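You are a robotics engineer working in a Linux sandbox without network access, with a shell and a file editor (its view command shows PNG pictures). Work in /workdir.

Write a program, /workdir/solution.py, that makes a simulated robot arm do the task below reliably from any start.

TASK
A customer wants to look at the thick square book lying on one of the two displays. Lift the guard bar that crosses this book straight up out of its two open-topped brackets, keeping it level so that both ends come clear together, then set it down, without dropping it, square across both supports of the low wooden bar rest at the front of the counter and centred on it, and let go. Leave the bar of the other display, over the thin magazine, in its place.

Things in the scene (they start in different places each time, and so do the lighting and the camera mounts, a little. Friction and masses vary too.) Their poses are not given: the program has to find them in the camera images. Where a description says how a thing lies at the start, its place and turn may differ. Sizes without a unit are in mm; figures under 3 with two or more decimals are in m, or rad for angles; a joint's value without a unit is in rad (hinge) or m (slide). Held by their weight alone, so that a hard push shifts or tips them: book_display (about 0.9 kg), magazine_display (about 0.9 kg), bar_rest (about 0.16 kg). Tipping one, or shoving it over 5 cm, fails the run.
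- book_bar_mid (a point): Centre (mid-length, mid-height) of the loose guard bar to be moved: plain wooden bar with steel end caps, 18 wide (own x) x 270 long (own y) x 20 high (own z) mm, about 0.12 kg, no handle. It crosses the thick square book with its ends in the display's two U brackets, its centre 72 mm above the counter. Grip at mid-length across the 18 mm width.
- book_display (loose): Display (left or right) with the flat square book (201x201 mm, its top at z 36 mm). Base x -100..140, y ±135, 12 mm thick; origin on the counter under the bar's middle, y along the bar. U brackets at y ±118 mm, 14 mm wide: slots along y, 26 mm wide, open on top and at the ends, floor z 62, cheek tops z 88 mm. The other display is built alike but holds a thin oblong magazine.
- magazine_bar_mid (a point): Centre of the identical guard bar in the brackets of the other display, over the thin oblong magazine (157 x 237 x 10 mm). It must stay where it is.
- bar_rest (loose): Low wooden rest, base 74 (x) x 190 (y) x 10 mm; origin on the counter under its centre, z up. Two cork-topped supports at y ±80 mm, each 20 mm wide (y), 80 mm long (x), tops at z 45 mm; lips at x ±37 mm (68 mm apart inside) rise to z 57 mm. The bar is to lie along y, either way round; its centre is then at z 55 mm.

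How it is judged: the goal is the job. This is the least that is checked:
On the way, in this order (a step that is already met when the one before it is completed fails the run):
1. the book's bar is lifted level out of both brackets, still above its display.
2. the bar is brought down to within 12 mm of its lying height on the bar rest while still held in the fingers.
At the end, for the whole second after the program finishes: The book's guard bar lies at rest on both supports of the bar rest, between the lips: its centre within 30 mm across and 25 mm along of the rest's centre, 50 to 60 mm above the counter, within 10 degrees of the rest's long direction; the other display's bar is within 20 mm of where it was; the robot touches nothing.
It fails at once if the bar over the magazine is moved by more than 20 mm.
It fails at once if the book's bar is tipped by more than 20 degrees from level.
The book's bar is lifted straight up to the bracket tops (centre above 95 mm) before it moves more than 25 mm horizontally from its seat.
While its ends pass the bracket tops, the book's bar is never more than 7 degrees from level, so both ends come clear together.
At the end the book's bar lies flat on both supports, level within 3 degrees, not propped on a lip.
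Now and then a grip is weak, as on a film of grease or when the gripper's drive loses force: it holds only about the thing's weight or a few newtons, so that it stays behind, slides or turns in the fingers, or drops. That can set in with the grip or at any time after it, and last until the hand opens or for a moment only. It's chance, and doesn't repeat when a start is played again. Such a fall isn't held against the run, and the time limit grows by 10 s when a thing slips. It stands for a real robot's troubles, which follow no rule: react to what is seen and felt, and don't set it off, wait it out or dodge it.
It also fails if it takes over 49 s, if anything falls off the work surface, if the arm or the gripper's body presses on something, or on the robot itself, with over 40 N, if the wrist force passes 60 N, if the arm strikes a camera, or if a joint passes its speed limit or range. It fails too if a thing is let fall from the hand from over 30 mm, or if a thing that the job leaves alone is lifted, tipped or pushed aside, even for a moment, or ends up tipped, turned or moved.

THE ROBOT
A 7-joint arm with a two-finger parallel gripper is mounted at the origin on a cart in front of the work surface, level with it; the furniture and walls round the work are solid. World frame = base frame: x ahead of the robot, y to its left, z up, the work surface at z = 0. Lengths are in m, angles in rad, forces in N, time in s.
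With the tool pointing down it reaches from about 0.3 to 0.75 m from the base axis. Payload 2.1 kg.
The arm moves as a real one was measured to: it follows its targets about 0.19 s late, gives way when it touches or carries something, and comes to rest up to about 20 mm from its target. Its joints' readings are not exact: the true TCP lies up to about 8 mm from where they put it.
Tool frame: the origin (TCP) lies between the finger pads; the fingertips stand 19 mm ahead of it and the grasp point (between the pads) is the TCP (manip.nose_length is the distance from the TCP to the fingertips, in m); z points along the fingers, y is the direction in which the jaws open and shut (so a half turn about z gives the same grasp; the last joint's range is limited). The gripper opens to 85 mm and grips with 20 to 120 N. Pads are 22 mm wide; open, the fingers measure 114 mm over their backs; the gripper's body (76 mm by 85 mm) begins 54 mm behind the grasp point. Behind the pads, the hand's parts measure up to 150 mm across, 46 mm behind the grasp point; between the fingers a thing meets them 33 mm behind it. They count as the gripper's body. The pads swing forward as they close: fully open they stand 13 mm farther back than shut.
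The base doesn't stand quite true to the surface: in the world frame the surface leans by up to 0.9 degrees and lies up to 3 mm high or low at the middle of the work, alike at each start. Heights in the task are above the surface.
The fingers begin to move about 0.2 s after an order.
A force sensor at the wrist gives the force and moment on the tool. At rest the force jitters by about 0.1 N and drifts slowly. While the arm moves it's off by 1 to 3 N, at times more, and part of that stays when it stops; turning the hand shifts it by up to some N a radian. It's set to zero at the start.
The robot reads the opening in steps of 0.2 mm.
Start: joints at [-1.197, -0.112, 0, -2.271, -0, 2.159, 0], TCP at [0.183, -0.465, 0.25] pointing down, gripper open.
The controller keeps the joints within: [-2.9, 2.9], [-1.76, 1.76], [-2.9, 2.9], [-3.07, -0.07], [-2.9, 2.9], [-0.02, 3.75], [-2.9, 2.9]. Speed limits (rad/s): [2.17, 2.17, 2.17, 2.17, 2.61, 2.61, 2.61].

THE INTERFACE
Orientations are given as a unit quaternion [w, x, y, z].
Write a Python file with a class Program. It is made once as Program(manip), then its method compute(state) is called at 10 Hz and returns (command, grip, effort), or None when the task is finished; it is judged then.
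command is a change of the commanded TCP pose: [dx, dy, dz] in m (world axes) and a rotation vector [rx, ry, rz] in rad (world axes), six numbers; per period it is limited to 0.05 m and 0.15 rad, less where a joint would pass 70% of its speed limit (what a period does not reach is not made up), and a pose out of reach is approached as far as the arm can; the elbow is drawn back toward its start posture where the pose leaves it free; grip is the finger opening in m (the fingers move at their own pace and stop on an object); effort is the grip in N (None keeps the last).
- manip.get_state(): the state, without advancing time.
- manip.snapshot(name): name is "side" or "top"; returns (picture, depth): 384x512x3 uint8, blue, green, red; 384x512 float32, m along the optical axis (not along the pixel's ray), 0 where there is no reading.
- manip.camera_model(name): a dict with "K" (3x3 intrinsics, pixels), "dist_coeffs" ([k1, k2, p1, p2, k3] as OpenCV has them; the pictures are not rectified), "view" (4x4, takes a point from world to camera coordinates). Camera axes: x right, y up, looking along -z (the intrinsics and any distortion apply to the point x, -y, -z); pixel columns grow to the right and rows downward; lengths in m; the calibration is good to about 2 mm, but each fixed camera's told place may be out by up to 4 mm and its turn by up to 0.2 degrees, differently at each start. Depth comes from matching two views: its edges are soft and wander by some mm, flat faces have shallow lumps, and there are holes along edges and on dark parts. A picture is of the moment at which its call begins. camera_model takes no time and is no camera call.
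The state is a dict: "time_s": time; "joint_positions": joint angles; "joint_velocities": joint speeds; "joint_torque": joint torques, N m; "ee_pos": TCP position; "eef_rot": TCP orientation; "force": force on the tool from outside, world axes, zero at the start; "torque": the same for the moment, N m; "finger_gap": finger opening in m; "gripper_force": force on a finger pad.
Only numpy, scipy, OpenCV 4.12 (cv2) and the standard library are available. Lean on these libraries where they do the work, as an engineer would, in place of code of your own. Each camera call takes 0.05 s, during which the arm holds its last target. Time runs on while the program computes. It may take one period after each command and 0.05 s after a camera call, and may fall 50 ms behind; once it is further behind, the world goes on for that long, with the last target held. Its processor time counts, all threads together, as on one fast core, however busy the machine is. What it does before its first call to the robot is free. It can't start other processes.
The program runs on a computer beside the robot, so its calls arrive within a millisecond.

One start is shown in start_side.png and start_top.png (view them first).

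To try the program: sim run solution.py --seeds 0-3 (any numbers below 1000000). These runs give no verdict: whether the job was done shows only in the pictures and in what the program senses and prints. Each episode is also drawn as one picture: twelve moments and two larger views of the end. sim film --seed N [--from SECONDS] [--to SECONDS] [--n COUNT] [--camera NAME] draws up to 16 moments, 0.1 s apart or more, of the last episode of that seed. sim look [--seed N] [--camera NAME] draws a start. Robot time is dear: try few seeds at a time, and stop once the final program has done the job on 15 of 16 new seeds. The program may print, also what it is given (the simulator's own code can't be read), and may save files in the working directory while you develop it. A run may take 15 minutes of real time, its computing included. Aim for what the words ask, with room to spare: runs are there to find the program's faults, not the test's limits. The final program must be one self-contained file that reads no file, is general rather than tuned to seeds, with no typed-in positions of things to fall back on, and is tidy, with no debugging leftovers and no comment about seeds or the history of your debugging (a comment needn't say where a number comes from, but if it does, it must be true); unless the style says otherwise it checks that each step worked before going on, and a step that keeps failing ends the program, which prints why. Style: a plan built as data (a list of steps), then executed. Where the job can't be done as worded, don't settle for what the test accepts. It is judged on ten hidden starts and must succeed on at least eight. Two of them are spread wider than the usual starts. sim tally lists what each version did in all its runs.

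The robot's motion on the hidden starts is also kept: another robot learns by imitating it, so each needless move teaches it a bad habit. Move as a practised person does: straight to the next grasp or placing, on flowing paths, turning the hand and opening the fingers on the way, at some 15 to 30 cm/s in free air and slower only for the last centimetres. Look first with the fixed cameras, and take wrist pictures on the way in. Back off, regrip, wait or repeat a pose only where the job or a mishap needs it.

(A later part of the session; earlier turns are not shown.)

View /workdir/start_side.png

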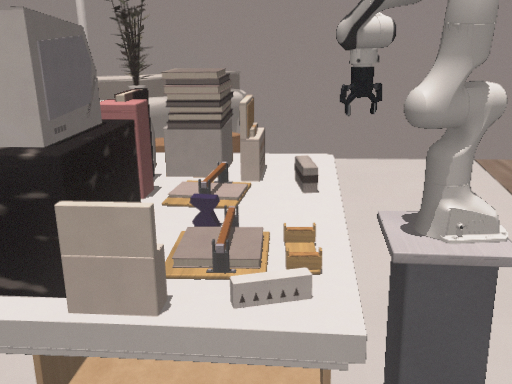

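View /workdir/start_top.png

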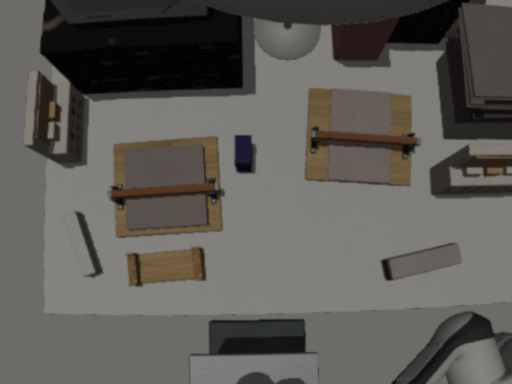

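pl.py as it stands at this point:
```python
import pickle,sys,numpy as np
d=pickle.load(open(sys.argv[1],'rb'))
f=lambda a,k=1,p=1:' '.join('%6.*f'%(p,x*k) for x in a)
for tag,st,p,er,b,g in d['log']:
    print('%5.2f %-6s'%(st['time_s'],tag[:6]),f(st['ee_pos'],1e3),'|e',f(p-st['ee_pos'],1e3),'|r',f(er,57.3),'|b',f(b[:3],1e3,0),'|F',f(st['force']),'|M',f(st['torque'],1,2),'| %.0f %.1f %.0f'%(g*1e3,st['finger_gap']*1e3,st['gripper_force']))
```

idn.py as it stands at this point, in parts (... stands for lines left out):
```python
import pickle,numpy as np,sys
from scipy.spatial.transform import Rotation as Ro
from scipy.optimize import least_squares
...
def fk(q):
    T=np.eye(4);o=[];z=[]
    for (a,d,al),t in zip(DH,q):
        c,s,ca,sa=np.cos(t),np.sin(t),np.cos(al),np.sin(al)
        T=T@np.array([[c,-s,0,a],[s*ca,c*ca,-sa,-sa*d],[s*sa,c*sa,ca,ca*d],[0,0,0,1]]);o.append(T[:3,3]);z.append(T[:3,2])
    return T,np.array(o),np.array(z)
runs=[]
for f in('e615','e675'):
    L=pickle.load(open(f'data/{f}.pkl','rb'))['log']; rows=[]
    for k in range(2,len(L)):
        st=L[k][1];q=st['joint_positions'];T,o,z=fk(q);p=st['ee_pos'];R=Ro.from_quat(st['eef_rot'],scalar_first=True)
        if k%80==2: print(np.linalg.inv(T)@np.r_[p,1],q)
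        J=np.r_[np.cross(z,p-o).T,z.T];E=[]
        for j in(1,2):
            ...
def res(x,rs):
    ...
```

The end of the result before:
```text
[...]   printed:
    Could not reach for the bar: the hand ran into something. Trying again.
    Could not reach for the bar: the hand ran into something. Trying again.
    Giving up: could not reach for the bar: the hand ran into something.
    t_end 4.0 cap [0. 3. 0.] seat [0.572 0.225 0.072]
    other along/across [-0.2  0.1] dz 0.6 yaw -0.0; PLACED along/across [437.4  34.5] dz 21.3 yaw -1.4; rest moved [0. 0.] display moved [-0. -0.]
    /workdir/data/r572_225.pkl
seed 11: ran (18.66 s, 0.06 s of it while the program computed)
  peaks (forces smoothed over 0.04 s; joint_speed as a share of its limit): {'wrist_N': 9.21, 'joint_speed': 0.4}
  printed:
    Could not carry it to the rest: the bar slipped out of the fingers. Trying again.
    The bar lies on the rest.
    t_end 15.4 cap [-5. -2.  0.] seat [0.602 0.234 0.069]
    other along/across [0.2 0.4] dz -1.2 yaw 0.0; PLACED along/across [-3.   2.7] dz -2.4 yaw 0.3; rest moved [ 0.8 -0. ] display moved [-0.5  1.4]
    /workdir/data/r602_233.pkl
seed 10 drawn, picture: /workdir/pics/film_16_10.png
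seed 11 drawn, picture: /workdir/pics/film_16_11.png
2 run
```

```bash
cd /workdir; python3 pl.py data/r572_225.pkl | tr -s ' ' | tail -22; echo; python3 pl.py data/r602_233.pkl | tr -s ' ' | tail -n +28
```

View /workdir/pics/film_16_10.png

View /workdir/pics/film_16_11.png

```text
 1.70 reach 330.8 -199.0 223.3 |e 2.5 0.8 -1.4 |r 0.3 0.0 0.1 |b -8 -4 0 |F 0.2 -0.4 1.4 |M 0.01 -0.00 -0.02 | 50 49.9 0
 1.80 reach 344.3 -176.1 221.3 |e 2.5 1.7 -1.6 |r 0.4 0.1 0.1 |b -7 -4 0 |F 0.4 0.0 0.9 |M 0.01 -0.02 -0.01 | 50 49.9 0
 1.90 reach 357.0 -152.9 219.8 |e 3.3 2.3 -2.4 |r 0.7 0.2 0.1 |b -7 -3 -0 |F 0.5 2.2 -1.2 |M 0.02 -0.05 -0.01 | 50 49.9 0
 2.00 reach 368.6 -129.5 217.9 |e 5.0 2.8 -2.8 |r 1.0 0.4 0.0 |b -6 -3 -1 |F -0.6 1.0 -1.1 |M 0.05 -0.01 0.00 | 50 49.9 0
 2.10 reach 381.0 -106.2 215.8 |e 6.1 3.3 -2.9 |r 1.3 0.6 -0.1 |b -5 -3 -2 |F 0.1 0.9 -0.6 |M 0.06 0.03 -0.02 | 50 49.9 0
 2.20 reach 395.3 -82.8 213.9 |e 5.3 3.8 -3.3 |r 1.4 0.8 -0.2 |b -4 -2 -2 |F 0.6 -1.3 -0.2 |M 0.03 0.02 -0.02 | 50 49.9 0
 2.30 reach 410.5 -58.6 211.9 |e 3.6 3.4 -3.5 |r 1.1 0.9 -0.2 |b -4 -2 -3 |F 0.6 -1.1 -0.8 |M 0.02 -0.01 -0.01 | 50 49.9 0
 2.40 reach 426.0 -33.0 209.5 |e 1.6 1.7 -3.4 |r 0.5 1.0 -0.1 |b -3 -2 -4 |F 0.6 0.7 -0.1 |M -0.01 -0.02 -0.02 | 50 49.9 0
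 2.50 reach 441.0 -7.0 206.9 |e -0.0 -0.5 -3.1 |r -0.3 1.0 -0.0 |b -3 -2 -4 |F 1.5 0.8 1.5 |M 0.04 -0.04 -0.03 | 50 49.9 0
 2.60 reach 454.8 16.3 204.2 |e -0.3 0.0 -2.6 |r -0.2 0.7 -0.4 |b -4 -2 -5 |F 1.1 0.0 0.4 |M -0.02 -0.02 -0.02 | 50 49.9 0
 2.70 reach 468.5 39.4 201.4 |e -0.6 0.8 -2.1 |r -0.0 0.4 -0.7 |b -4 -2 -5 |F 0.4 0.6 -0.3 |M -0.00 -0.04 -0.02 | 50 49.9 0
 2.80 reach 482.2 63.3 198.7 |e -0.8 0.8 -1.6 |r -0.0 0.2 -0.8 |b -4 -2 -5 |F -0.2 2.1 -1.2 |M -0.02 -0.05 -0.02 | 50 49.9 0
 2.90 reach 496.0 87.7 195.9 |e -1.1 0.2 -1.1 |r -0.2 0.2 -0.8 |b -5 -3 -6 |F 1.2 0.8 -1.1 |M -0.01 -0.06 -0.01 | 50 49.9 0
 3.00 reach 510.1 112.7 193.1 |e -1.8 -1.0 -0.6 |r -0.5 0.2 -0.7 |b -5 -3 -6 |F 1.4 1.7 -0.5 |M -0.04 -0.07 -0.01 | 50 49.9 0
 3.10 reach 523.9 139.1 189.8 |e -2.1 -3.6 0.3 |r -1.1 0.4 -0.6 |b -6 -4 -6 |F -0.3 0.1 0.0 |M -0.01 -0.06 -0.01 | 50 49.9 0
 3.20 reach 537.1 164.7 185.3 |e -2.1 -5.9 1.5 |r -1.6 0.5 -0.5 |b -6 -5 -5 |F -0.2 -0.0 -0.0 |M 0.02 -0.07 -0.02 | 50 49.9 0
 3.35 reach 553.3 195.9 174.4 |e -6.2 -15.5 7.3 |r -2.2 0.4 -0.0 |b -8 -9 -4 |F 0.7 1.9 -1.2 |M 0.12 -0.13 -0.02 | 50 49.9 0
 3.45 reach 559.3 207.6 164.9 |e -2.4 -9.1 9.3 |r -2.2 0.0 0.1 |b -8 -11 -2 |F 1.3 1.3 -0.0 |M 0.03 -0.11 -0.01 | 50 49.9 0
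 3.55 reach 562.9 213.6 154.2 |e 0.9 -1.8 10.5 |r -1.8 -0.4 0.4 |b -8 -11 0 |F 0.7 1.5 -0.7 |M 0.02 -0.12 -0.03 | 50 49.9 0
 3.65 reach 563.8 215.7 142.4 |e 4.3 4.6 10.8 |r -1.1 -1.0 0.6 |b -7 -11 3 |F 1.4 1.0 0.8 |M 0.02 -0.17 -0.03 | 50 49.9 0
 3.75 reach 561.1 215.5 128.4 |e 9.4 9.0 11.6 |r -0.3 -1.8 0.6 |b -5 -9 5 |F 1.4 -0.4 2.2 |M 0.00 -0.08 -0.01 | 50 49.9 0
 3.85 reach 559.2 215.7 113.7 |e 12.2 10.3 12.3 |r 0.3 -2.3 0.5 |b -3 -7 8 |F 0.4 -0.8 0.5 |M 0.02 -0.10 -0.01 | 50 49.9 0

 2.81 reach 503.2 66.4 196.6 |e -1.3 0.4 -1.4 |r -0.2 0.3 -0.8 |b -4 -3 -5 |F 2.8 -2.4 0.4 |M 0.02 -0.06 -0.01 | 50 49.9 0
 2.91 reach 518.5 91.7 193.5 |e -2.2 -0.9 -0.6 |r -0.6 0.4 -0.8 |b -5 -3 -5 |F -0.9 -0.3 0.7 |M -0.02 -0.06 -0.02 | 50 49.9 0
 3.01 reach 532.4 118.3 189.6 |e -1.8 -3.6 0.9 |r -1.1 0.4 -0.6 |b -6 -4 -5 |F -0.2 1.0 0.7 |M 0.02 -0.13 -0.01 | 50 49.9 0
 3.11 reach 542.6 143.5 184.8 |e 2.4 -4.9 3.3 |r -1.5 -0.5 -0.5 |b -5 -5 -5 |F -1.0 -0.1 1.4 |M 0.02 -0.05 -0.00 | 50 49.9 0
 3.21 reach 553.8 166.7 180.1 |e 5.4 -4.5 4.9 |r -1.6 -1.2 -0.3 |b -4 -6 -4 |F -0.8 -0.1 -0.1 |M 0.03 -0.09 -0.01 | 50 49.9 0
 3.31 reach 566.2 187.5 174.5 |e 6.3 -3.0 5.9 |r -1.5 -1.5 -0.1 |b -3 -7 -2 |F -0.7 0.8 0.1 |M 0.05 -0.06 -0.02 | 50 49.9 0
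 3.46 reach 584.6 210.4 162.5 |e -0.6 -6.9 10.8 |r -1.3 -1.0 0.5 |b -3 -9 -0 |F 0.5 0.5 1.7 |M 0.13 -0.18 -0.01 | 50 49.9 0
 3.56 reach 592.7 218.5 153.9 |e 0.4 -0.2 10.1 |r -1.0 -0.9 0.6 |b -3 -9 2 |F -1.2 0.3 1.4 |M 0.05 -0.15 0.01 | 50 49.9 0
 3.66 reach 598.7 223.5 144.2 |e 1.2 4.9 8.6 |r -0.6 -0.9 0.7 |b -3 -8 4 |F -1.1 1.2 1.6 |M 0.04 -0.17 -0.00 | 50 49.9 0
 3.76 reach 601.5 227.0 131.5 |e 3.1 7.5 8.2 |r -0.2 -0.8 0.7 |b -3 -7 6 |F -0.1 1.4 1.1 |M 0.05 -0.20 -0.00 | 50 49.9 0
 3.86 reach 600.7 228.7 115.9 |e 6.0 7.9 9.6 |r 0.2 -1.0 0.5 |b -2 -5 8 |F 0.3 0.7 -0.5 |M 0.05 -0.10 -0.01 | 50 49.9 0
 3.96 reach 599.8 230.1 101.4 |e 7.4 6.8 10.7 |r 0.4 -1.3 0.3 |b -0 -4 10 |F -0.2 1.3 -0.4 |M 0.06 -0.11 -0.00 | 50 49.9 0
 4.06 reach 599.8 231.1 91.4 |e 7.4 5.9 10.0 |r 0.6 -1.2 0.1 |b 1 -3 12 |F -0.9 0.2 -0.9 |M 0.06 -0.10 -0.01 | 50 49.9 0
 4.16 reach 600.8 231.5 86.1 |e 6.4 5.4 7.4 |r 0.8 -0.9 0.0 |b 3 -2 14 |F -0.9 -0.1 -1.1 |M 0.07 -0.11 0.00 | 50 49.9 0
 4.26 reach 602.3 231.7 84.4 |e 4.9 5.2 3.2 |r 1.0 -0.5 -0.1 |b 4 -1 14 |F -0.9 0.7 -0.4 |M 0.06 -0.09 -0.01 | 50 49.9 0
 4.36 reach 603.9 232.0 83.7 |e 3.3 4.9 -0.4 |r 1.2 -0.1 -0.2 |b 4 0 14 |F -0.1 0.5 0.0 |M 0.09 -0.10 -0.01 | 50 49.9 0
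 4.46 reach 605.4 232.1 83.0 |e 1.9 4.8 -3.2 |r 1.4 0.3 -0.2 |b 5 1 14 |F -1.0 0.6 0.4 |M 0.07 -0.09 -0.01 | 50 49.9 0
 4.56 reach 606.3 232.6 82.0 |e 0.9 4.4 -5.3 |r 1.4 0.5 -0.1 |b 5 2 13 |F -1.1 0.3 0.2 |M 0.07 -0.08 -0.00 | 50 49.9 0
 4.66 reach 606.7 233.4 79.8 |e 0.5 3.5 -6.0 |r 1.2 0.6 0.2 |b 5 3 12 |F -1.0 0.5 0.5 |M 0.09 -0.07 -0.01 | 50 49.9 0
 4.76 reach 606.5 234.2 77.3 |e 0.7 2.8 -5.6 |r 1.1 0.6 0.6 |b 5 3 10 |F -1.0 0.8 -0.3 |M 0.08 -0.06 -0.00 | 50 49.9 0
 4.86 reach 606.3 234.8 75.7 |e 0.9 2.2 -4.9 |r 0.9 0.5 1.0 |b 5 4 9 |F -0.7 0.6 0.3 |M 0.07 -0.07 -0.01 | 50 49.9 0
 4.96 grasp 606.1 235.3 74.8 |e 1.2 1.6 -3.9 |r 0.7 0.4 1.3 |b 6 4 9 |F -0.6 0.1 0.1 |M 0.07 -0.07 -0.02 | 43 49.9 0
 5.06 grasp 605.9 235.8 74.1 |e 1.3 1.2 -3.2 |r 0.6 0.3 1.3 |b 6 4 8 |F -1.2 0.1 0.4 |M 0.06 -0.09 -0.00 | 36 49.9 0
 5.16 grasp 605.8 236.0 73.4 |e 1.4 0.9 -2.5 |r 0.4 0.2 1.2 |b 6 5 8 |F -0.9 0.5 0.2 |M 0.06 -0.07 -0.01 | 29 49.9 0
 5.26 grasp 606.0 236.2 72.8 |e 1.2 0.8 -1.9 |r 0.3 0.1 1.0 |b 6 5 7 |F -0.8 0.0 0.5 |M 0.04 -0.09 -0.01 | 22 43.0 0
 5.36 grasp 606.3 236.2 72.1 |e 0.9 0.7 -1.3 |r 0.2 0.1 0.8 |b 6 5 7 |F -0.9 0.4 0.1 |M 0.05 -0.08 -0.02 | 15 36.0 0
 5.46 grasp 606.8 236.2 71.7 |e 0.4 0.7 -0.9 |r 0.1 0.1 0.5 |b 6 5 7 |F -0.8 0.2 0.1 |M 0.03 -0.09 0.00 | 8 29.1 0
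 5.56 grasp 608.0 236.1 71.8 |e -0.8 0.9 -1.0 |r 0.1 0.2 0.4 |b 6 5 7 |F -0.6 0.3 0.4 |M 0.02 -0.09 -0.00 | 1 22.0 0
 5.66 grasp 609.6 236.1 72.2 |e -2.3 0.9 -1.3 |r -0.0 0.3 0.3 |b 6 5 7 |F -0.4 0.5 -0.6 |M -0.02 -0.13 0.00 | 0 17.2 59
 5.76 lift 609.7 236.3 72.1 |e -2.5 0.7 -1.3 |r -0.0 0.3 0.2 |b 6 5 7 |F -1.4 -0.8 3.4 |M -0.23 0.08 -0.02 | 0 17.2 59
 5.86 lift 610.0 236.5 72.2 |e -2.7 0.4 -1.2 |r -0.0 0.3 0.2 |b 6 5 7 |F -0.2 -0.0 0.4 |M 0.02 -0.16 -0.00 | 0 17.5 32
 5.96 lift 610.1 236.9 72.2 |e -2.9 0.0 -0.2 |r -0.1 0.3 0.2 |b 6 5 7 |F -0.9 -0.2 -0.2 |M -0.04 -0.03 -0.01 | 0 18.0 3
 6.06 lift 610.3 237.9 74.1 |e -3.1 -0.9 1.4 |r -0.3 0.1 0.1 |b 6 5 7 |F -0.9 0.3 -1.1 |M 0.02 -0.11 -0.04 | 0 18.0 3
 6.16 lift 610.8 239.0 81.6 |e -3.6 -2.1 1.3 |r -0.5 -0.2 -0.1 |b 5 4 7 |F -0.2 -0.2 -1.0 |M 0.05 -0.05 -0.03 | 0 18.0 2
 6.26 lift 611.6 239.9 95.0 |e -4.5 -3.0 -1.0 |r -0.6 -0.4 -0.4 |b 4 4 7 |F -0.3 0.2 -1.1 |M 0.05 -0.06 -0.03 | 0 18.0 2
 6.36 carry 611.9 239.8 110.1 |e -5.3 -3.5 -4.3 |r -0.7 -0.3 -0.6 |b 3 3 6 |F -0.8 -0.7 0.1 |M 0.04 -0.09 -0.01 | 0 13.1 0
 6.46 find_b 611.4 238.5 122.8 |e -7.0 -4.6 -6.8 |r -0.7 -0.0 -0.9 |b 3 3 6 |F -1.4 0.1 -1.0 |M 0.06 -0.08 -0.00 | 50 0.2 0
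 6.56 find_b 608.2 234.5 131.7 |e -8.4 -5.6 -8.1 |r -0.8 0.3 -1.0 |b 3 3 6 |F -0.7 0.3 0.5 |M 0.04 -0.07 0.00 | 50 0.0 0
 6.66 find_b 604.4 229.2 137.3 |e -9.7 -5.9 -8.7 |r -0.8 0.5 -1.0 |b 3 3 6 |F -1.6 0.5 0.3 |M -0.03 0.00 -0.00 | 50 0.0 0
 6.76 find_b 603.3 226.3 138.8 |e -11.3 -6.0 -8.2 |r -0.8 0.5 -0.9 |b 3 3 6 |F -0.8 0.5 0.4 |M -0.02 -0.04 -0.01 | 50 13.3 0
 6.86 find_b 602.8 225.2 137.6 |e -10.8 -4.9 -7.0 |r -0.8 0.5 -0.8 |b 3 3 6 |F -0.7 0.5 0.0 |M 0.00 -0.05 -0.01 | 50 28.3 0
 6.96 reach 602.1 225.0 136.3 |e -10.1 -4.6 -5.8 |r -0.7 0.5 -0.8 |b 1 2 5 |F -0.2 0.3 0.0 |M 0.01 -0.06 -0.01 | 50 43.3 0
 7.16 reach 601.6 225.6 135.7 |e -9.6 -5.3 -5.0 |r -0.7 0.5 -0.9 |b -1 1 4 |F -1.1 0.5 0.2 |M 0.02 -0.06 -0.00 | 50 49.9 0
 7.26 reach 601.6 225.3 135.6 |e -9.3 -4.9 -4.1 |r -0.6 0.5 -0.8 |b -3 -0 3 |F -0.5 0.6 -0.0 |M 0.02 -0.09 -0.00 | 50 49.9 0
 7.36 reach 601.0 224.7 137.0 |e -7.7 -3.6 -2.3 |r -0.5 0.3 -0.8 |b -4 -1 3 |F -0.8 0.3 -1.7 |M -0.00 -0.06 -0.00 | 50 49.9 0
 7.46 reach 600.4 225.4 143.3 |e -5.1 -2.4 -2.1 |r -0.4 0.1 -0.7 |b -5 -1 2 |F -1.2 -0.2 -1.1 |M -0.01 -0.05 -0.01 | 50 49.9 0
 7.56 reach 601.2 228.1 154.0 |e -3.0 -2.0 -4.0 |r -0.4 0.1 -0.7 |b -6 -2 1 |F -1.2 0.0 0.1 |M 0.03 -0.09 -0.01 | 50 49.9 0
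 7.66 reach 601.5 231.2 162.8 |e -0.4 -1.9 -4.8 |r -0.4 0.1 -0.7 |b -6 -2 0 |F -0.7 1.1 2.0 |M 0.03 -0.10 -0.00 | 50 49.9 0
 7.76 reach 600.6 233.4 163.7 |e 2.9 -1.5 -2.2 |r -0.2 -0.0 -0.6 |b -5 -2 -0 |F -0.8 0.2 1.5 |M 0.05 -0.12 -0.01 | 50 49.9 0
 7.86 reach 600.1 234.7 158.9 |e 5.1 -0.9 0.3 |r -0.1 -0.1 -0.5 |b -4 -3 -0 |F -0.9 0.1 1.4 |M 0.07 -0.06 -0.01 | 50 49.9 0
 7.96 reach 601.0 235.3 147.9 |e 5.4 -0.3 3.3 |r -0.0 -0.2 -0.4 |b -3 -3 0 |F -1.5 2.1 1.4 |M 0.04 -0.09 0.00 | 50 49.9 0
 8.06 reach 601.1 234.6 129.5 |e 5.9 1.1 9.3 |r 0.1 -0.4 -0.3 |b -2 -2 2 |F -0.7 -1.0 0.8 |M 0.04 -0.09 0.00 | 50 49.9 0
 8.16 reach 601.3 233.3 109.3 |e 5.9 2.6 14.9 |r 0.2 -0.6 -0.2 |b -1 -2 6 |F 0.6 0.4 -1.3 |M 0.04 -0.10 -0.02 | 50 49.9 0
 8.26 reach 601.8 232.1 93.7 |e 5.4 3.8 17.3 |r 0.2 -0.8 -0.1 |b 0 -1 9 |F -0.7 -0.0 -1.1 |M 0.04 -0.11 -0.01 | 50 49.9 0
 8.36 reach 602.3 231.5 84.8 |e 4.9 4.4 15.8 |r 0.3 -0.8 -0.0 |b 1 -0 12 |F -1.0 -0.6 -1.0 |M 0.03 -0.11 -0.02 | 50 49.9 0
 8.46 reach 603.0 231.5 82.1 |e 4.2 4.4 10.9 |r 0.3 -0.6 -0.0 |b 2 1 15 |F -0.9 0.2 -0.4 |M 0.04 -0.10 -0.01 | 50 49.9 0
 8.56 reach 603.9 232.2 82.4 |e 3.3 3.7 4.9 |r 0.3 -0.4 -0.0 |b 3 1 16 |F -0.8 0.0 0.1 |M 0.04 -0.09 -0.01 | 50 49.9 0
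 8.66 reach 604.5 233.0 82.6 |e 2.7 2.9 0.4 |r 0.3 -0.2 -0.1 |b 3 2 16 |F -0.8 0.5 0.5 |M 0.04 -0.08 -0.01 | 50 49.9 0
 8.76 reach 605.0 233.7 82.8 |e 2.2 2.3 -3.1 |r 0.3 -0.0 -0.1 |b 4 2 15 |F -1.2 0.4 0.1 |M 0.06 -0.08 -0.01 | 50 49.9 0
 8.86 reach 605.4 234.1 82.8 |e 1.8 1.9 -6.1 |r 0.3 0.1 -0.1 |b 4 3 14 |F -0.7 0.1 0.6 |M 0.05 -0.08 -0.01 | 50 49.9 0
 8.96 reach 605.7 234.3 81.6 |e 1.5 1.6 -7.8 |r 0.3 0.2 -0.1 |b 4 3 13 |F -1.3 0.0 0.3 |M 0.05 -0.09 -0.02 | 50 49.9 0
 9.06 reach 605.8 234.2 79.5 |e 1.4 1.7 -7.7 |r 0.3 0.2 -0.1 |b 5 3 11 |F -1.0 -0.0 0.4 |M 0.05 -0.07 -0.01 | 50 49.9 0
 9.16 reach 605.8 234.1 77.8 |e 1.5 1.9 -6.9 |r 0.3 0.2 -0.1 |b 5 4 10 |F -0.8 -0.1 0.2 |M 0.06 -0.07 -0.00 | 50 49.9 0
 9.26 reach 605.7 234.0 76.3 |e 1.5 2.0 -5.5 |r 0.4 0.2 -0.1 |b 5 4 9 |F -0.9 0.3 0.2 |M 0.05 -0.08 -0.02 | 50 49.9 0
 9.36 reach 605.7 233.9 75.0 |e 1.5 2.0 -4.2 |r 0.4 0.2 -0.1 |b 5 5 8 |F -0.9 0.5 0.0 |M 0.05 -0.08 0.01 | 50 49.9 0
 9.46 reach 605.7 233.9 73.8 |e 1.5 2.0 -2.9 |r 0.4 0.2 -0.1 |b 6 5 7 |F -0.7 0.5 0.3 |M 0.04 -0.08 -0.01 | 50 49.9 0
 9.56 reach 605.9 234.2 72.8 |e 1.4 1.8 -1.9 |r 0.4 0.2 -0.1 |b 6 5 7 |F -0.9 0.1 -0.0 |M 0.04 -0.07 0.00 | 50 49.9 0
 9.66 grasp 606.1 234.5 71.9 |e 1.1 1.4 -1.1 |r 0.3 0.1 -0.0 |b 6 6 7 |F -0.4 0.2 0.1 |M 0.04 -0.06 -0.01 | 43 49.9 0
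 9.76 grasp 606.3 234.9 71.4 |e 0.9 1.0 -0.5 |r 0.3 0.1 0.1 |b 6 6 7 |F -1.0 0.6 0.3 |M 0.05 -0.08 0.00 | 36 49.9 0
 9.86 grasp 606.7 235.3 71.0 |e 0.6 0.6 -0.2 |r 0.2 0.1 0.2 |b 6 6 7 |F -1.0 0.5 0.6 |M 0.04 -0.09 -0.01 | 29 49.9 0
 9.96 grasp 607.0 235.6 70.8 |e 0.2 0.3 0.1 |r 0.1 0.1 0.2 |b 7 6 7 |F -1.0 0.4 0.6 |M 0.04 -0.08 -0.02 | 22 43.0 0
10.06 grasp 607.2 235.9 70.7 |e -0.0 0.1 0.2 |r 0.1 0.1 0.3 |b 7 6 7 |F -0.9 0.4 0.6 |M 0.04 -0.07 -0.01 | 15 36.0 0
10.16 grasp 607.4 236.0 70.7 |e -0.2 -0.1 0.2 |r 0.1 0.1 0.3 |b 7 6 7 |F -0.9 0.5 0.5 |M 0.03 -0.08 -0.02 | 8 29.1 0
10.26 grasp 607.7 236.1 70.7 |e -0.5 -0.2 0.1 |r 0.0 0.1 0.4 |b 7 6 7 |F -0.6 0.5 0.5 |M 0.05 -0.12 -0.02 | 1 22.0 0
10.36 grasp 608.8 236.0 71.1 |e -1.6 -0.1 -0.3 |r -0.0 0.2 0.4 |b 7 6 7 |F -0.7 0.3 -0.9 |M 0.03 -0.09 -0.02 | 0 17.2 58
10.46 lift 608.8 236.0 71.0 |e -1.6 -0.1 -0.1 |r 0.0 0.2 0.4 |b 7 6 7 |F -1.1 0.2 1.3 |M -0.07 -0.02 -0.02 | 0 17.2 59
10.56 lift 608.8 236.0 71.0 |e -1.6 -0.1 -0.0 |r 0.0 0.2 0.4 |b 7 6 7 |F -1.1 0.1 0.7 |M -0.06 0.02 -0.01 | 0 17.2 59
10.66 lift 608.9 236.2 71.2 |e -1.7 -0.3 0.8 |r 0.0 0.3 0.5 |b 7 6 7 |F -1.0 0.4 -1.6 |M 0.03 -0.07 -0.01 | 0 17.2 58
10.76 lift 609.2 236.7 72.8 |e -2.0 -0.8 2.6 |r 0.0 0.1 0.5 |b 6 6 7 |F -1.1 0.3 -2.8 |M 0.05 -0.06 -0.01 | 0 17.2 58
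10.86 lift 610.1 237.3 79.3 |e -2.9 -1.4 3.6 |r 0.1 -0.1 0.6 |b 6 6 8 |F -1.1 0.1 -3.2 |M 0.05 -0.08 -0.01 | 0 17.2 58
10.96 lift 611.6 238.0 91.9 |e -4.4 -2.1 2.0 |r 0.0 -0.2 0.7 |b 5 5 8 |F 0.3 1.0 -2.1 |M 0.05 -0.10 0.00 | 0 17.2 59
11.06 carry 612.1 238.1 106.5 |e -5.5 -2.9 -1.0 |r -0.0 -0.0 0.7 |b 4 5 8 |F -0.7 0.2 -0.9 |M 0.05 -0.10 -0.01 | 0 17.2 59
11.16 carry 611.5 237.1 119.1 |e -7.2 -4.3 -3.7 |r -0.1 0.1 0.6 |b 2 4 7 |F -0.7 2.6 -1.1 |M 0.07 -0.07 -0.01 | 0 17.2 59
11.26 carry 608.6 233.0 128.5 |e -9.6 -6.0 -5.4 |r -0.2 0.5 0.3 |b 0 3 6 |F 0.2 0.2 -1.6 |M 0.14 -0.19 -0.01 | 0 17.2 59
11.36 carry 600.2 223.9 134.7 |e -10.5 -6.9 -5.5 |r -0.3 0.6 0.0 |b -2 1 5 |F -0.0 1.4 -0.1 |M 0.14 -0.18 -0.02 | 0 17.2 58
11.46 carry 586.6 209.7 137.3 |e -9.3 -6.2 -3.8 |r -0.4 0.4 -0.3 |b -4 0 4 |F -0.4 1.9 -2.3 |M 0.10 -0.11 -0.02 | 0 17.2 58
11.56 carry 570.0 192.2 137.2 |e -7.1 -4.2 -1.4 |r -0.3 0.2 -0.5 |b -5 -1 3 |F -0.9 -0.0 -1.8 |M 0.05 -0.08 -0.01 | 0 17.2 58
11.66 carry 552.4 173.5 135.7 |e -4.3 -1.6 1.0 |r -0.2 -0.1 -0.5 |b -6 -1 4 |F -0.4 -0.7 -2.1 |M 0.02 -0.08 -0.01 | 0 17.2 58
11.76 carry 534.8 155.1 134.2 |e -1.5 0.8 2.8 |r -0.2 -0.3 -0.3 |b -6 -0 4 |F 2.2 0.5 -1.1 |M -0.01 -0.07 0.01 | 0 17.2 58
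11.86 carry 517.6 137.6 133.4 |e 0.9 2.2 3.6 |r -0.1 -0.4 -0.1 |b -5 0 5 |F -1.0 1.0 -1.1 |M 0.00 -0.06 -0.00 | 0 17.2 58
11.96 carry 501.2 121.1 133.4 |e 2.5 2.6 3.5 |r -0.1 -0.5 0.2 |b -5 1 6 |F -1.1 0.2 -1.0 |M 0.01 -0.06 0.00 | 0 17.2 58
12.06 carry 485.6 104.7 133.6 |e 3.2 3.0 2.7 |r -0.1 -0.5 0.5 |b -4 2 6 |F -1.0 0.4 -0.6 |M 0.03 -0.05 0.01 | 0 17.2 58
12.16 carry 470.8 87.9 132.6 |e 3.4 3.9 1.9 |r -0.1 -0.3 0.8 |b -3 3 7 |F -1.1 1.5 0.9 |M -0.02 -0.03 0.02 | 0 17.2 58
12.26 carry 457.2 72.6 129.2 |e 3.4 4.4 1.6 |r -0.1 -0.2 1.1 |b -2 4 7 |F -0.0 -0.6 -0.5 |M -0.09 0.01 0.01 | 0 17.2 58
12.36 carry 446.3 61.3 123.1 |e 3.2 3.6 1.6 |r -0.2 0.0 1.1 |b -2 4 7 |F -1.7 -0.9 0.3 |M -0.11 0.03 0.01 | 0 17.2 58
12.46 carry 438.0 55.0 114.1 |e 4.0 1.8 2.7 |r -0.2 -0.0 0.8 |b -1 5 8 |F -1.2 -0.2 -0.9 |M -0.10 0.02 0.00 | 0 17.2 58
12.56 carry 432.5 53.1 103.8 |e 5.5 -0.5 3.4 |r -0.1 -0.0 0.5 |b 1 5 9 |F -1.8 -0.6 -0.9 |M 0.01 0.05 -0.01 | 0 17.2 58
12.66 carry 431.0 52.5 93.6 |e 5.6 -1.5 3.2 |r -0.1 -0.0 0.3 |b 2 5 9 |F -1.0 0.1 -2.0 |M -0.00 -0.00 0.01 | 0 17.2 58
12.76 carry 431.2 52.2 84.5 |e 5.2 -1.4 2.6 |r -0.0 -0.1 0.1 |b 3 4 10 |F -0.4 0.2 -2.2 |M 0.03 -0.07 -0.01 | 0 17.2 58
12.86 carry 431.1 51.9 77.3 |e 5.3 -1.1 2.1 |r 0.1 -0.1 0.0 |b 4 4 10 |F -0.1 0.2 -1.7 |M 0.01 -0.05 0.00 | 0 17.2 58
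12.96 carry 431.0 51.7 72.6 |e 5.4 -0.9 1.1 |r 0.1 -0.2 -0.0 |b 5 4 11 |F -0.0 0.0 -1.6 |M 0.02 -0.04 0.00 | 0 17.2 58
13.06 carry 431.2 51.6 69.8 |e 5.2 -0.8 -0.4 |r 0.1 -0.1 -0.1 |b 6 4 11 |F -0.4 0.1 -1.4 |M 0.02 -0.03 -0.00 | 0 17.2 58
13.16 carry 431.8 51.6 68.3 |e 4.6 -0.8 -2.1 |r 0.1 -0.1 -0.1 |b 7 4 10 |F -0.4 0.0 -1.2 |M 0.02 -0.04 -0.01 | 0 17.2 58
13.26 carry 432.8 51.7 67.3 |e 3.7 -0.9 -3.6 |r 0.1 0.0 -0.1 |b 8 3 10 |F -0.5 -0.1 -0.9 |M 0.01 -0.03 0.00 | 0 17.2 58
13.36 lower 433.8 51.8 65.9 |e 2.6 -0.9 -4.4 |r 0.0 0.1 -0.1 |b 8 3 9 |F 0.0 0.3 -1.3 |M 0.02 -0.05 -0.01 | 0 17.2 58
13.46 lower 434.7 51.8 63.8 |e 1.7 -1.0 -4.5 |r 0.0 0.1 -0.1 |b 8 3 8 |F -0.2 0.3 -1.4 |M 0.02 -0.04 -0.00 | 0 17.2 58
13.56 lower 435.5 51.7 61.1 |e 1.0 -0.9 -4.0 |r 0.0 0.2 -0.1 |b 9 3 7 |F -0.4 -0.4 -0.8 |M 0.03 -0.05 -0.00 | 0 17.2 58
13.66 lower 436.0 51.4 58.1 |e 0.4 -0.6 -3.2 |r 0.0 0.1 -0.1 |b 9 3 6 |F -0.2 -0.6 -1.3 |M 0.02 -0.04 -0.01 | 0 17.2 58
13.76 lower 436.6 51.1 55.0 |e -0.1 -0.3 -2.3 |r 0.1 0.1 -0.1 |b 9 3 6 |F -0.5 0.2 -1.1 |M 0.02 -0.04 -0.01 | 0 17.2 58
13.86 lower 437.1 50.9 52.1 |e -0.6 -0.0 -1.6 |r 0.1 0.1 -0.1 |b 9 3 6 |F -0.3 0.4 -0.4 |M 0.05 0.04 0.01 | 0 17.2 59
13.96 lower 438.5 51.0 51.8 |e -2.0 -0.2 -3.5 |r 0.0 0.3 -0.0 |b 9 3 6 |F -0.4 0.2 0.8 |M -0.12 0.05 -0.04 | 0 17.2 59
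14.06 releas 439.1 51.1 51.7 |e -2.7 -0.3 -5.5 |r 0.0 0.4 -0.0 |b 9 3 6 |F -1.4 0.1 3.1 |M -0.18 0.24 -0.02 | 50 17.2 59
14.16 releas 439.3 51.1 51.7 |e -2.8 -0.3 -7.1 |r -0.0 0.4 -0.0 |b 9 3 6 |F -1.7 -0.2 3.6 |M -0.19 0.37 0.01 | 50 17.2 59
14.26 releas 439.3 51.1 51.7 |e -2.8 -0.3 -7.7 |r -0.0 0.4 -0.0 |b 9 3 6 |F -1.7 -0.2 3.8 |M -0.21 0.36 -0.01 | 50 17.2 59
14.36 releas 439.5 51.2 50.9 |e -3.1 -0.3 -6.9 |r -0.0 0.4 -0.0 |b 9 3 6 |F -0.5 0.3 0.0 |M 0.01 -0.03 0.01 | 50 30.7 0
14.46 releas 439.6 51.2 49.4 |e -3.1 -0.4 -5.5 |r -0.0 0.4 -0.0 |b 9 3 6 |F -0.2 0.0 0.3 |M 0.01 -0.03 -0.00 | 50 45.5 0
14.56 releas 439.6 51.2 48.4 |e -3.2 -0.4 -4.3 |r -0.0 0.3 -0.0 |b 9 3 6 |F -0.1 -0.5 -0.0 |M 0.02 -0.01 -0.01 | 50 49.9 0
14.66 releas 439.8 51.3 48.4 |e -3.3 -0.5 -3.5 |r -0.0 0.3 -0.1 |b 9 3 6 |F -0.4 -0.1 0.3 |M 0.02 -0.02 0.00 | 50 49.9 0
14.76 releas 440.3 51.4 49.4 |e -3.7 -0.6 -1.5 |r 0.0 0.1 -0.1 |b 8 3 5 |F -0.5 0.3 -0.6 |M 0.02 -0.03 -0.00 | 50 49.9 0
14.86 releas 441.3 51.8 54.2 |e -4.5 -1.0 0.2 |r -0.0 -0.1 -0.1 |b 7 2 5 |F -0.4 1.3 -0.9 |M 0.02 -0.04 -0.00 | 50 49.9 0
14.96 releas 442.8 52.6 64.7 |e -5.6 -1.7 0.4 |r -0.1 -0.4 -0.1 |b 6 2 6 |F 0.9 0.5 -0.2 |M 0.02 -0.05 -0.01 | 50 49.9 0
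15.06 releas 444.4 53.6 80.9 |e -6.7 -2.6 -1.5 |r -0.3 -0.5 -0.1 |b 5 2 5 |F -0.3 0.1 -0.6 |M 0.02 -0.06 -0.01 | 50 49.9 0
15.16 releas 446.0 54.4 99.9 |e -7.7 -3.4 -4.6 |r -0.5 -0.3 -0.1 |b 3 1 4 |F -0.2 -0.4 0.5 |M 0.02 -0.07 0.01 | 50 49.9 0
15.26 releas 446.9 54.8 116.7 |e -8.1 -3.7 -7.2 |r -0.7 0.1 -0.1 |b 1 0 2 |F -1.0 0.3 0.7 |M -0.01 -0.01 -0.00 | 50 49.9 0
```

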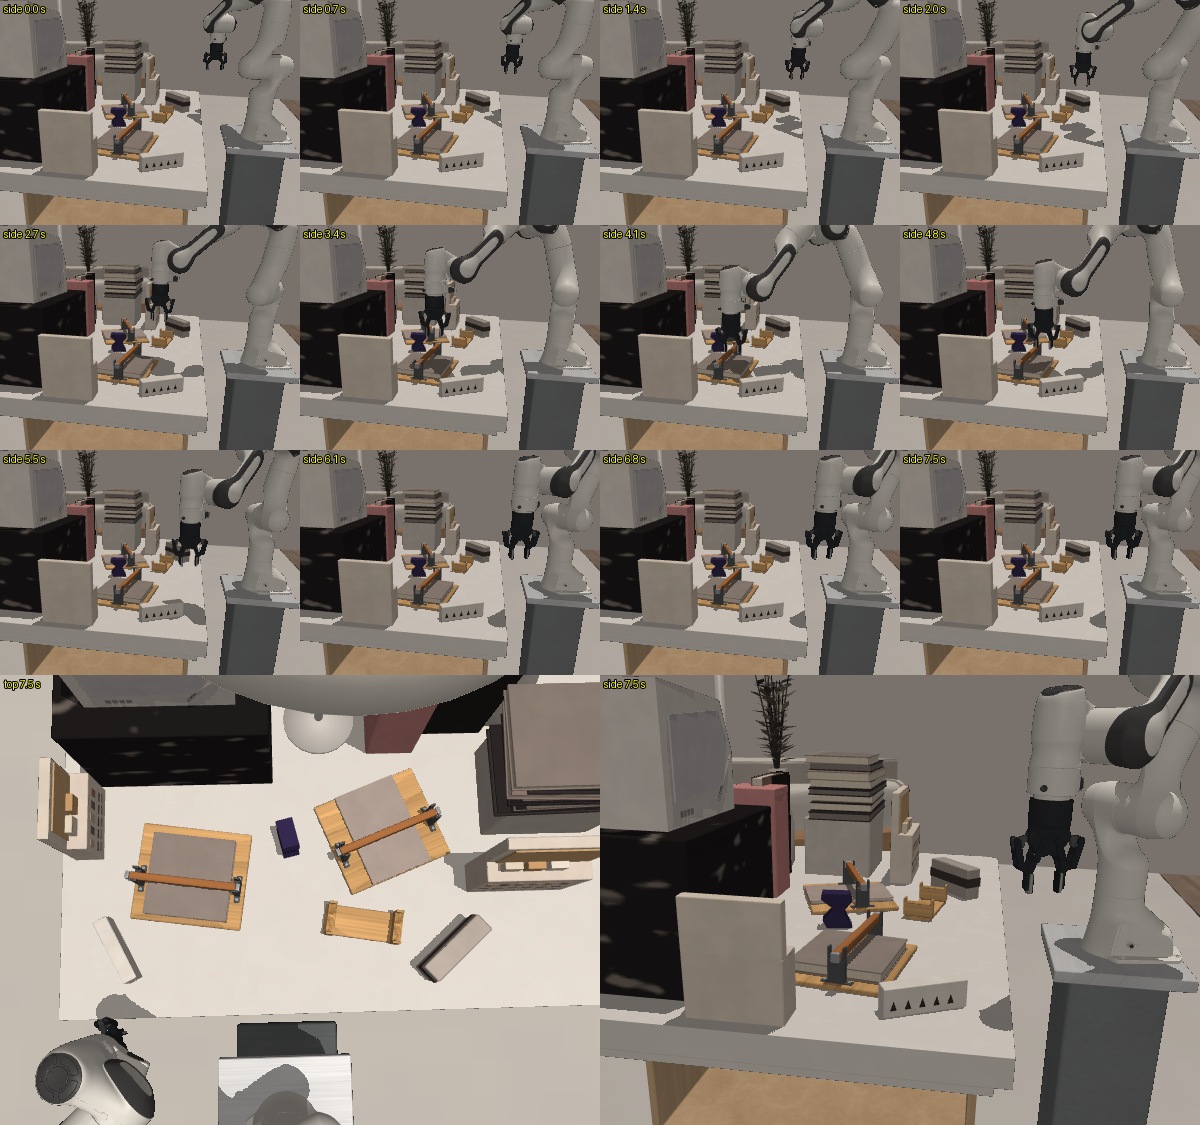

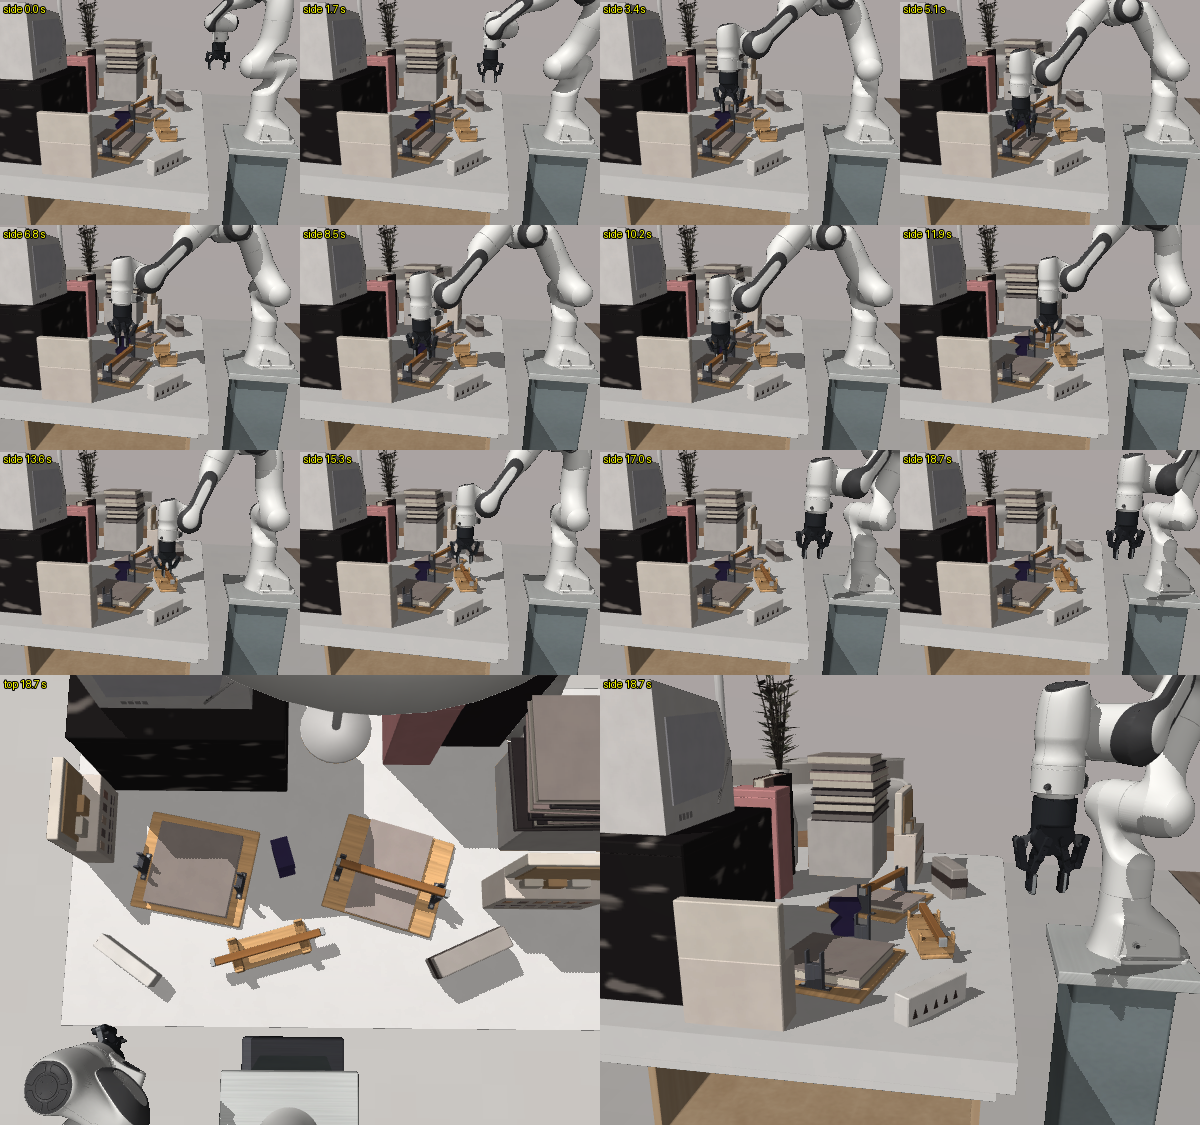

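```bash
cd /workdir; sed -n '1,/^    runs.append/p' idn.py | grep -v "k%80" > idn3.py; cat >> idn3.py <<'E'
W=np.r_[1,1,1,.3,.3,.3]*1e3
def Ms(q):
    T,o,z=fk(q); out=[]
    for p,n in((o[3],3),(o[4],4),(T[:3,3]+.13*T[:3,2],7)):
        Jv=np.cross(z,p-o).T; Jv[:,n:]=0; out.append(Jv.T@Jv)
    return out
for r in runs: r.append(np.array([Ms(q) for q in r[0]]))
names=dict(kq=[40,30,50,25,35,25,10],kqd=[4,6,5,5,3,2,1],kx=[400,15],kxd=[37,2],f=[.5]*7,m=[5,3,2,.1],w=[.002],al=[.5])
x0=np.r_[np.log(np.concatenate(list(names.values()))),np.zeros(6)]
def un(x):
    d={};i=0
    for k,v in names.items(): d[k]=np.exp(x[i:i+len(v)]);i+=len(v)
    d['off']=x[i:]*.01;return d
def res(x,rs):
    P=un(x);out=[]
    for q,v,J,E,w,t,E2,MM in rs:
        s=np.zeros(7);S=[s]
        for dq in np.diff(q,axis=0):
            s=s+(np.sign(dq)-s)*(1-np.exp(-abs(dq)/P['w']));S.append(s)
        a=np.gradient(v,t,axis=0);JT=J.transpose(0,2,1)
        Kp=np.diag(P['kq'])+JT*np.repeat(P['kx'],3)@J;Kd=np.diag(P['kqd'])+JT*np.repeat(P['kxd'],3)@J
        M=np.einsum('i,kijl->kjl',P['m'][:3],MM)+np.eye(7)*P['m'][3]
        tau=M@a[...,None]+Kd@v[...,None]+(P['f']*np.array(S)-J[:,2]*w[:,None])[...,None]
        e=(J@np.linalg.solve(Kp,tau))[...,0]+P['off']
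        out.append(((e-(E*(1-P['al'])+E2*P['al']))*W).ravel())
    return np.concatenate(out+[(x-x0)*1.5])
for rs in([runs[0]],[runs[1]],runs):
    r=least_squares(res,x0,args=(rs,),loss='soft_l1',f_scale=2);print(un(r.x),'rms',r.fun[:-len(x0)].reshape(-1,6).std(0))
print(r.fun[:-len(x0)].reshape(-1,6)[:200:5].round(1))
E
OMP_NUM_THREADS=1 python3 idn3.py
```

```text
{'kq': array([150.2251,  28.7735, 524.5744,   8.6715,  35.1629,  32.8743,   5.1291]), 'kqd': array([2.1744, 3.9271, 9.7885, 3.239 , 0.17  , 1.7068, 0.4325]), 'kx': array([430.3901,  33.2359]), 'kxd': array([6.2653, 1.0725]), 'f': array([0.7459, 1.0584, 0.5504, 0.1502, 0.7011, 1.0664, 0.6516]), 'm': array([1.6125, 1.0118, 0.9193, 0.0138]), 'w': array([0.0035]), 'al': array([1.5919]), 'off': array([ 0.    ,  0.0013,  0.0043,  0.0057, -0.0069, -0.0004])} rms [1.2702 0.9704 2.1964 1.7528 1.5098 1.2194]
{'kq': array([ 84.0452,  70.2774, 105.311 ,   4.7478,  46.5362,  88.4406,   3.8839]), 'kqd': array([ 2.1918,  8.606 , 12.0407,  2.78  ,  2.3012,  4.8591,  0.4322]), 'kx': array([599.4825,  14.6015]), 'kxd': array([20.0046,  0.6003]), 'f': array([1.1732, 1.9984, 1.1044, 0.9512, 1.1646, 2.357 , 0.3273]), 'm': array([3.0255, 1.2038, 4.8186, 0.0377]), 'w': array([0.0001]), 'al': array([1.3472]), 'off': array([-0.0011,  0.0019,  0.0049,  0.0064, -0.0008,  0.0004])} rms [1.7886 0.7087 1.882  1.0926 1.5696 1.2379]
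{'kq': array([77.9959, 61.6834, 97.561 ,  6.8033, 31.2205, 68.9671,  5.193 ]), 'kqd': array([3.3905, 7.8436, 5.0783, 2.9576, 0.61  , 3.9463, 0.4033]), 'kx': array([451.9213,  14.2117]), 'kxd': array([10.6956,  0.7594]), 'f': array([1.0123, 1.5519, 0.7546, 0.734 , 0.73  , 1.7436, 0.3607]), 'm': array([3.7137, 0.7576, 2.3166, 0.0074]), 'w': array([0.0001]), 'al': array([1.4002]), 'off': array([-0.0007,  0.0015,  0.0043,  0.0071, -0.004 ,  0.0005])} rms [1.7198 0.9549 2.1203 1.2635 1.684  1.247 ]
[[-0.3  2.   4.2  2.2 -1.1  0.2]
 [-0.8  0.5  2.   1.7 -0.2 -0.3]
 [ 1.1  1.6  4.5  1.5  0.5  0.3]
 [ 1.4  1.4  4.2  1.1  1.4  0.2]
 [ 0.1 -2.   0.7 -1.2  1.7 -0.3]
 [-1.  -1.9  1.1 -1.4  2.  -0.4]
 [ 2.5 -0.   1.8  4.2 -3.   1.1]
 [ 0.4  0.7  1.4  3.   1.5  0.4]
 [-1.6 -1.2 -0.5 -6.4  2.8  3.1]
 [-0.5  0.3 -1.9 -2.1  4.8 -4.7]
 [-1.8 -0.1 -2.1  0.3  0.4  0.3]
 [ 0.1  0.6 -1.5 -0.3  1.5  0.1]
 [ 0.9  0.4  0.3  0.2  0.2  0. ]
 [ 0.5  0.3 -0.5 -0.   0.5  0.1]
 [-1.2 -0.2 -0.6 -0.2  0.5  0.1]
 [ 0.4  0.3 -0.1 -0.2  0.4  0.1]
 [-1.3 -0.4 -0.7 -0.3  0.5  0.1]
 [-1.8 -0.6  0.1 -0.3  0.3  0.1]
 [-1.8 -0.6  0.2 -0.4  0.3  0.1]
 [-1.8 -0.8  7.2 -0.5 -0.2  0.2]
 [-0.5 -0.4  5.9 -0.7  0.5  0.1]
 [-0.8 -0.2 -1.  -0.5  0.   0.1]
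 [ 1.8  0.5 -1.6 -0.5 -0.7 -0. ]
 [ 0.9  0.3 -0.3 -0.3 -1.1  0. ]
 [ 1.5 -0.7 -0.7 -0.4 -0.8 -0. ]
 [ 1.3 -0.6 -0.3  0.6 -1.4  0.7]
 [ 1.8 -1.8  0.9  0.4 -1.1  0.7]
 [ 0.1 -0.5  0.4  0.4  0.   0.8]
 [-1.3  0.4 -0.3  0.3  0.8 -0.5]
 [-2.1  0.2 -0.  -0.7  0.6 -0.5]
 [-1.3  2.3 -0.9  3.3  0.4 -1.7]
 [-0.2  2.4 -1.6  1.2  1.3 -1.3]
 [-0.9  0.8  0.6 -1.6  2.   0.7]
 [-2.4  0.7 -0.4 -1.1  2.2  0.6]
 [-1.1  0.3 -0.  -1.3  2.2  0.7]
 [-1.1  0.2 -0.1 -1.6  2.2  1. ]
 [-0.3 -0.   4.3 -1.3  1.5  0.8]
 [-1.   0.6  1.6 -1.1  1.6 -1.5]
 [-1.4  1.   1.9 -1.3  1.7 -2.9]
 [ 0.7  2.  -0.4  0.9  1.1 -4.5]]
```

```bash
cd /workdir; cat > replay.py <<'E'
import pickle,numpy as np,solution as S
for f in('r572_225','r602_233'):
    d=pickle.load(open(f'data/{f}.pkl','rb'))
    class M:
        nose_length=.019; it=iter(d['pics'])
        def camera_model(s,n): return d[n+'_m']
        def snapshot(s,n): return next(s.it)[3]
    p=S.Program(M()); d['cmd']=[p.compute(l[1])[0] for l in d['log']]; pickle.dump(d,open(f'data/{f}.pkl','wb'))
E
python3 replay.py; mkdir -p data/id; cp data/r*.pkl data/e6*.pkl data/id/
sed -n '1,/return T,np/p' idn.py > idn4.py; cat >> idn4.py <<'E'
import glob
runs=[]
for f in sorted(glob.glob('data/id/*.pkl')):
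    d=pickle.load(open(f,'rb'));L=d['log'];RR=lambda st:Ro.from_quat(st['eef_rot'],scalar_first=True)
    if 'cmd' in d:
        p,R=L[0][1]['ee_pos'],RR(L[0][1]);C=[]
        for c in d['cmd']: p=p+c[:3];R=Ro.from_rotvec(c[3:])*R;C.append((p,R))
    else: C=[(pr+b[:3],Ro.from_rotvec(b[3:])*Ro.from_rotvec(er)*RR(s0)) for _,s0,pr,er,b,_ in L]
    rows=[]
    for k in range(3,len(L)):
        st=L[k][1];q=st['joint_positions'];T,o,z=fk(q);p=st['ee_pos'];J=np.r_[np.cross(z,p-o).T,z.T]
        E=[np.r_[C[k-j][0]-p,(C[k-j][1]*RR(st).inv()).as_rotvec()] for j in(2,3)]
        ok=st['time_s']-L[k-3][1]['time_s']<.32 and not(st['gripper_force']>0 and (p[2]<.055 or(p[2]<.076 and p[0]>.55)))
        rows.append((q,st['joint_velocities'],J,E[0],-1.3*(st['gripper_force']>10),st['time_s'],E[1],ok))
    runs.append([np.array(x) for x in zip(*rows)])
W=np.r_[1,1,1,.2,.2,.2]*1e3
names=dict(kq=[40,30,50,25,35,25,10],kqd=[4,6,5,5,3,2,1],kx=[400,15],kxd=[10,.5],f=[.5]*7,m=[3],I=[.3,.5,.3,.3,.03,.03,.01],w=[.002],al=[.4])
x0=np.r_[np.log(np.concatenate(list(names.values()))),np.zeros(6)]
def un(x):
    d={};i=0
    for k,v in names.items(): d[k]=np.exp(x[i:i+len(v)]);i+=len(v)
    d['off']=x[i:]*.01;return d
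def res(x,rs,mode):
    P=un(x);out=[]
    for q,v,J,E,w,t,E2,ok in rs:
        s=np.zeros(7);S=[s]
        for dq in np.diff(q,axis=0):
            s=s+(np.sign(dq)-s)*np.minimum(1,abs(dq)/.003);S.append(s)
        a=np.gradient(v,t,axis=0);JT=J.transpose(0,2,1)
        Kp=np.diag(P['kq'])+JT*np.repeat(P['kx'],3)@J;Kd=np.diag(P['kqd'])+JT*np.repeat(P['kxd'],3)@J*('d' in mode)
        M=JT[...,:3]@J[:,:3]*P['m']*('m' in mode)+np.diag(P['I'])*('I' in mode)
        tau=M@a[...,None]+Kd@v[...,None]+(P['f']*np.array(S)-J[:,2]*w[:,None])[...,None]
        e=(J@np.linalg.solve(Kp,tau))[...,0]+P['off']
        out.append(((e-(E*(1-P['al'])+E2*P['al']))*W)[ok].ravel())
    return np.concatenate(out+[(x-x0)*4])
for mode in('dmI','m','I',''):
    r=least_squares(res,x0,args=(runs,mode),loss='soft_l1',f_scale=3);print(mode,un(r.x),'rms',r.fun[:-len(x0)].reshape(-1,6).std(0),r.cost)
E
OMP_NUM_THREADS=1 python3 idn4.py
```

```text
Could not carry it to the rest: the bar slipped out of the fingers. Trying again.
dmI {'kq': array([113.2949,  48.8181, 202.7827,   3.6278,  30.303 ,  39.5028,   5.9767]), 'kqd': array([1.6845, 5.738 , 7.5602, 2.3754, 0.5015, 2.1146, 0.5443]), 'kx': array([376.7292,  18.3504]), 'kxd': array([5.6962, 0.3504]), 'f': array([0.6387, 1.1305, 0.3944, 0.3221, 0.5837, 0.9481, 0.3891]), 'm': array([2.141]), 'I': array([0.4392, 0.4358, 0.2697, 0.0448, 0.0242, 0.0283, 0.009 ]), 'w': array([0.002]), 'al': array([0.5663]), 'off': array([-0.0005,  0.0014,  0.0042,  0.0067, -0.0049,  0.0008])} rms [2.5708 1.123  2.0542 1.067  1.2758 1.1598] 3144.1122622460807
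m {'kq': array([158.9565,  44.4735, 247.5455,   3.3909,  32.8245,  35.8142,   6.6261]), 'kqd': array([1.1454, 4.9094, 5.3464, 2.1442, 0.3598, 1.5625, 0.5405]), 'kx': array([361.0499,  20.3855]), 'kxd': array([10. ,  0.5]), 'f': array([0.7028, 1.0388, 0.3891, 0.3142, 0.598 , 0.8851, 0.4313]), 'm': array([2.4302]), 'I': array([0.3 , 0.5 , 0.3 , 0.3 , 0.03, 0.03, 0.01]), 'w': array([0.002]), 'al': array([0.705]), 'off': array([-0.0004,  0.0013,  0.0042,  0.007 , -0.0049,  0.0006])} rms [2.5657 1.1315 2.1029 1.0644 1.2678 1.1376] 3159.0323302864103
I {'kq': array([113.0766,  52.0192, 205.5659,   3.6987,  31.3404,  43.7906,   5.6883]), 'kqd': array([0.8015, 5.3996, 5.8125, 2.5361, 0.4431, 1.917 , 0.4709]), 'kx': array([369.8316,  16.4934]), 'kxd': array([10. ,  0.5]), 'f': array([0.6413, 1.155 , 0.3878, 0.333 , 0.594 , 1.0095, 0.3557]), 'm': array([3.]), 'I': array([1.246 , 0.5168, 0.446 , 0.0865, 0.0252, 0.0283, 0.0088]), 'w': array([0.002]), 'al': array([0.6866]), 'off': array([-0.0004,  0.0013,  0.0042,  0.0067, -0.0051,  0.0008])} rms [2.6276 1.1198 2.0746 1.0525 1.3239 1.1502] 3217.2004187109696
 {'kq': array([218.7124,  49.2117, 306.762 ,   2.4183,  30.401 ,  39.7295,   6.3177]), 'kqd': array([0.8576, 5.0784, 5.4539, 2.12  , 0.3351, 1.6144, 0.4653]), 'kx': array([381.5489,  19.244 ]), 'kxd': array([10. ,  0.5]), 'f': array([0.876 , 1.119 , 0.4175, 0.3203, 0.5774, 0.9626, 0.4104]), 'm': array([3.]), 'I': array([0.3 , 0.5 , 0.3 , 0.3 , 0.03, 0.03, 0.01]), 'w': array([0.002]), 'al': array([0.7447]), 'off': array([-0.0002,  0.0011,  0.0043,  0.0067, -0.005 ,  0.0006])} rms [2.6052 1.2304 2.1677 1.0669 1.318  1.1393] 3315.791544566501
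```

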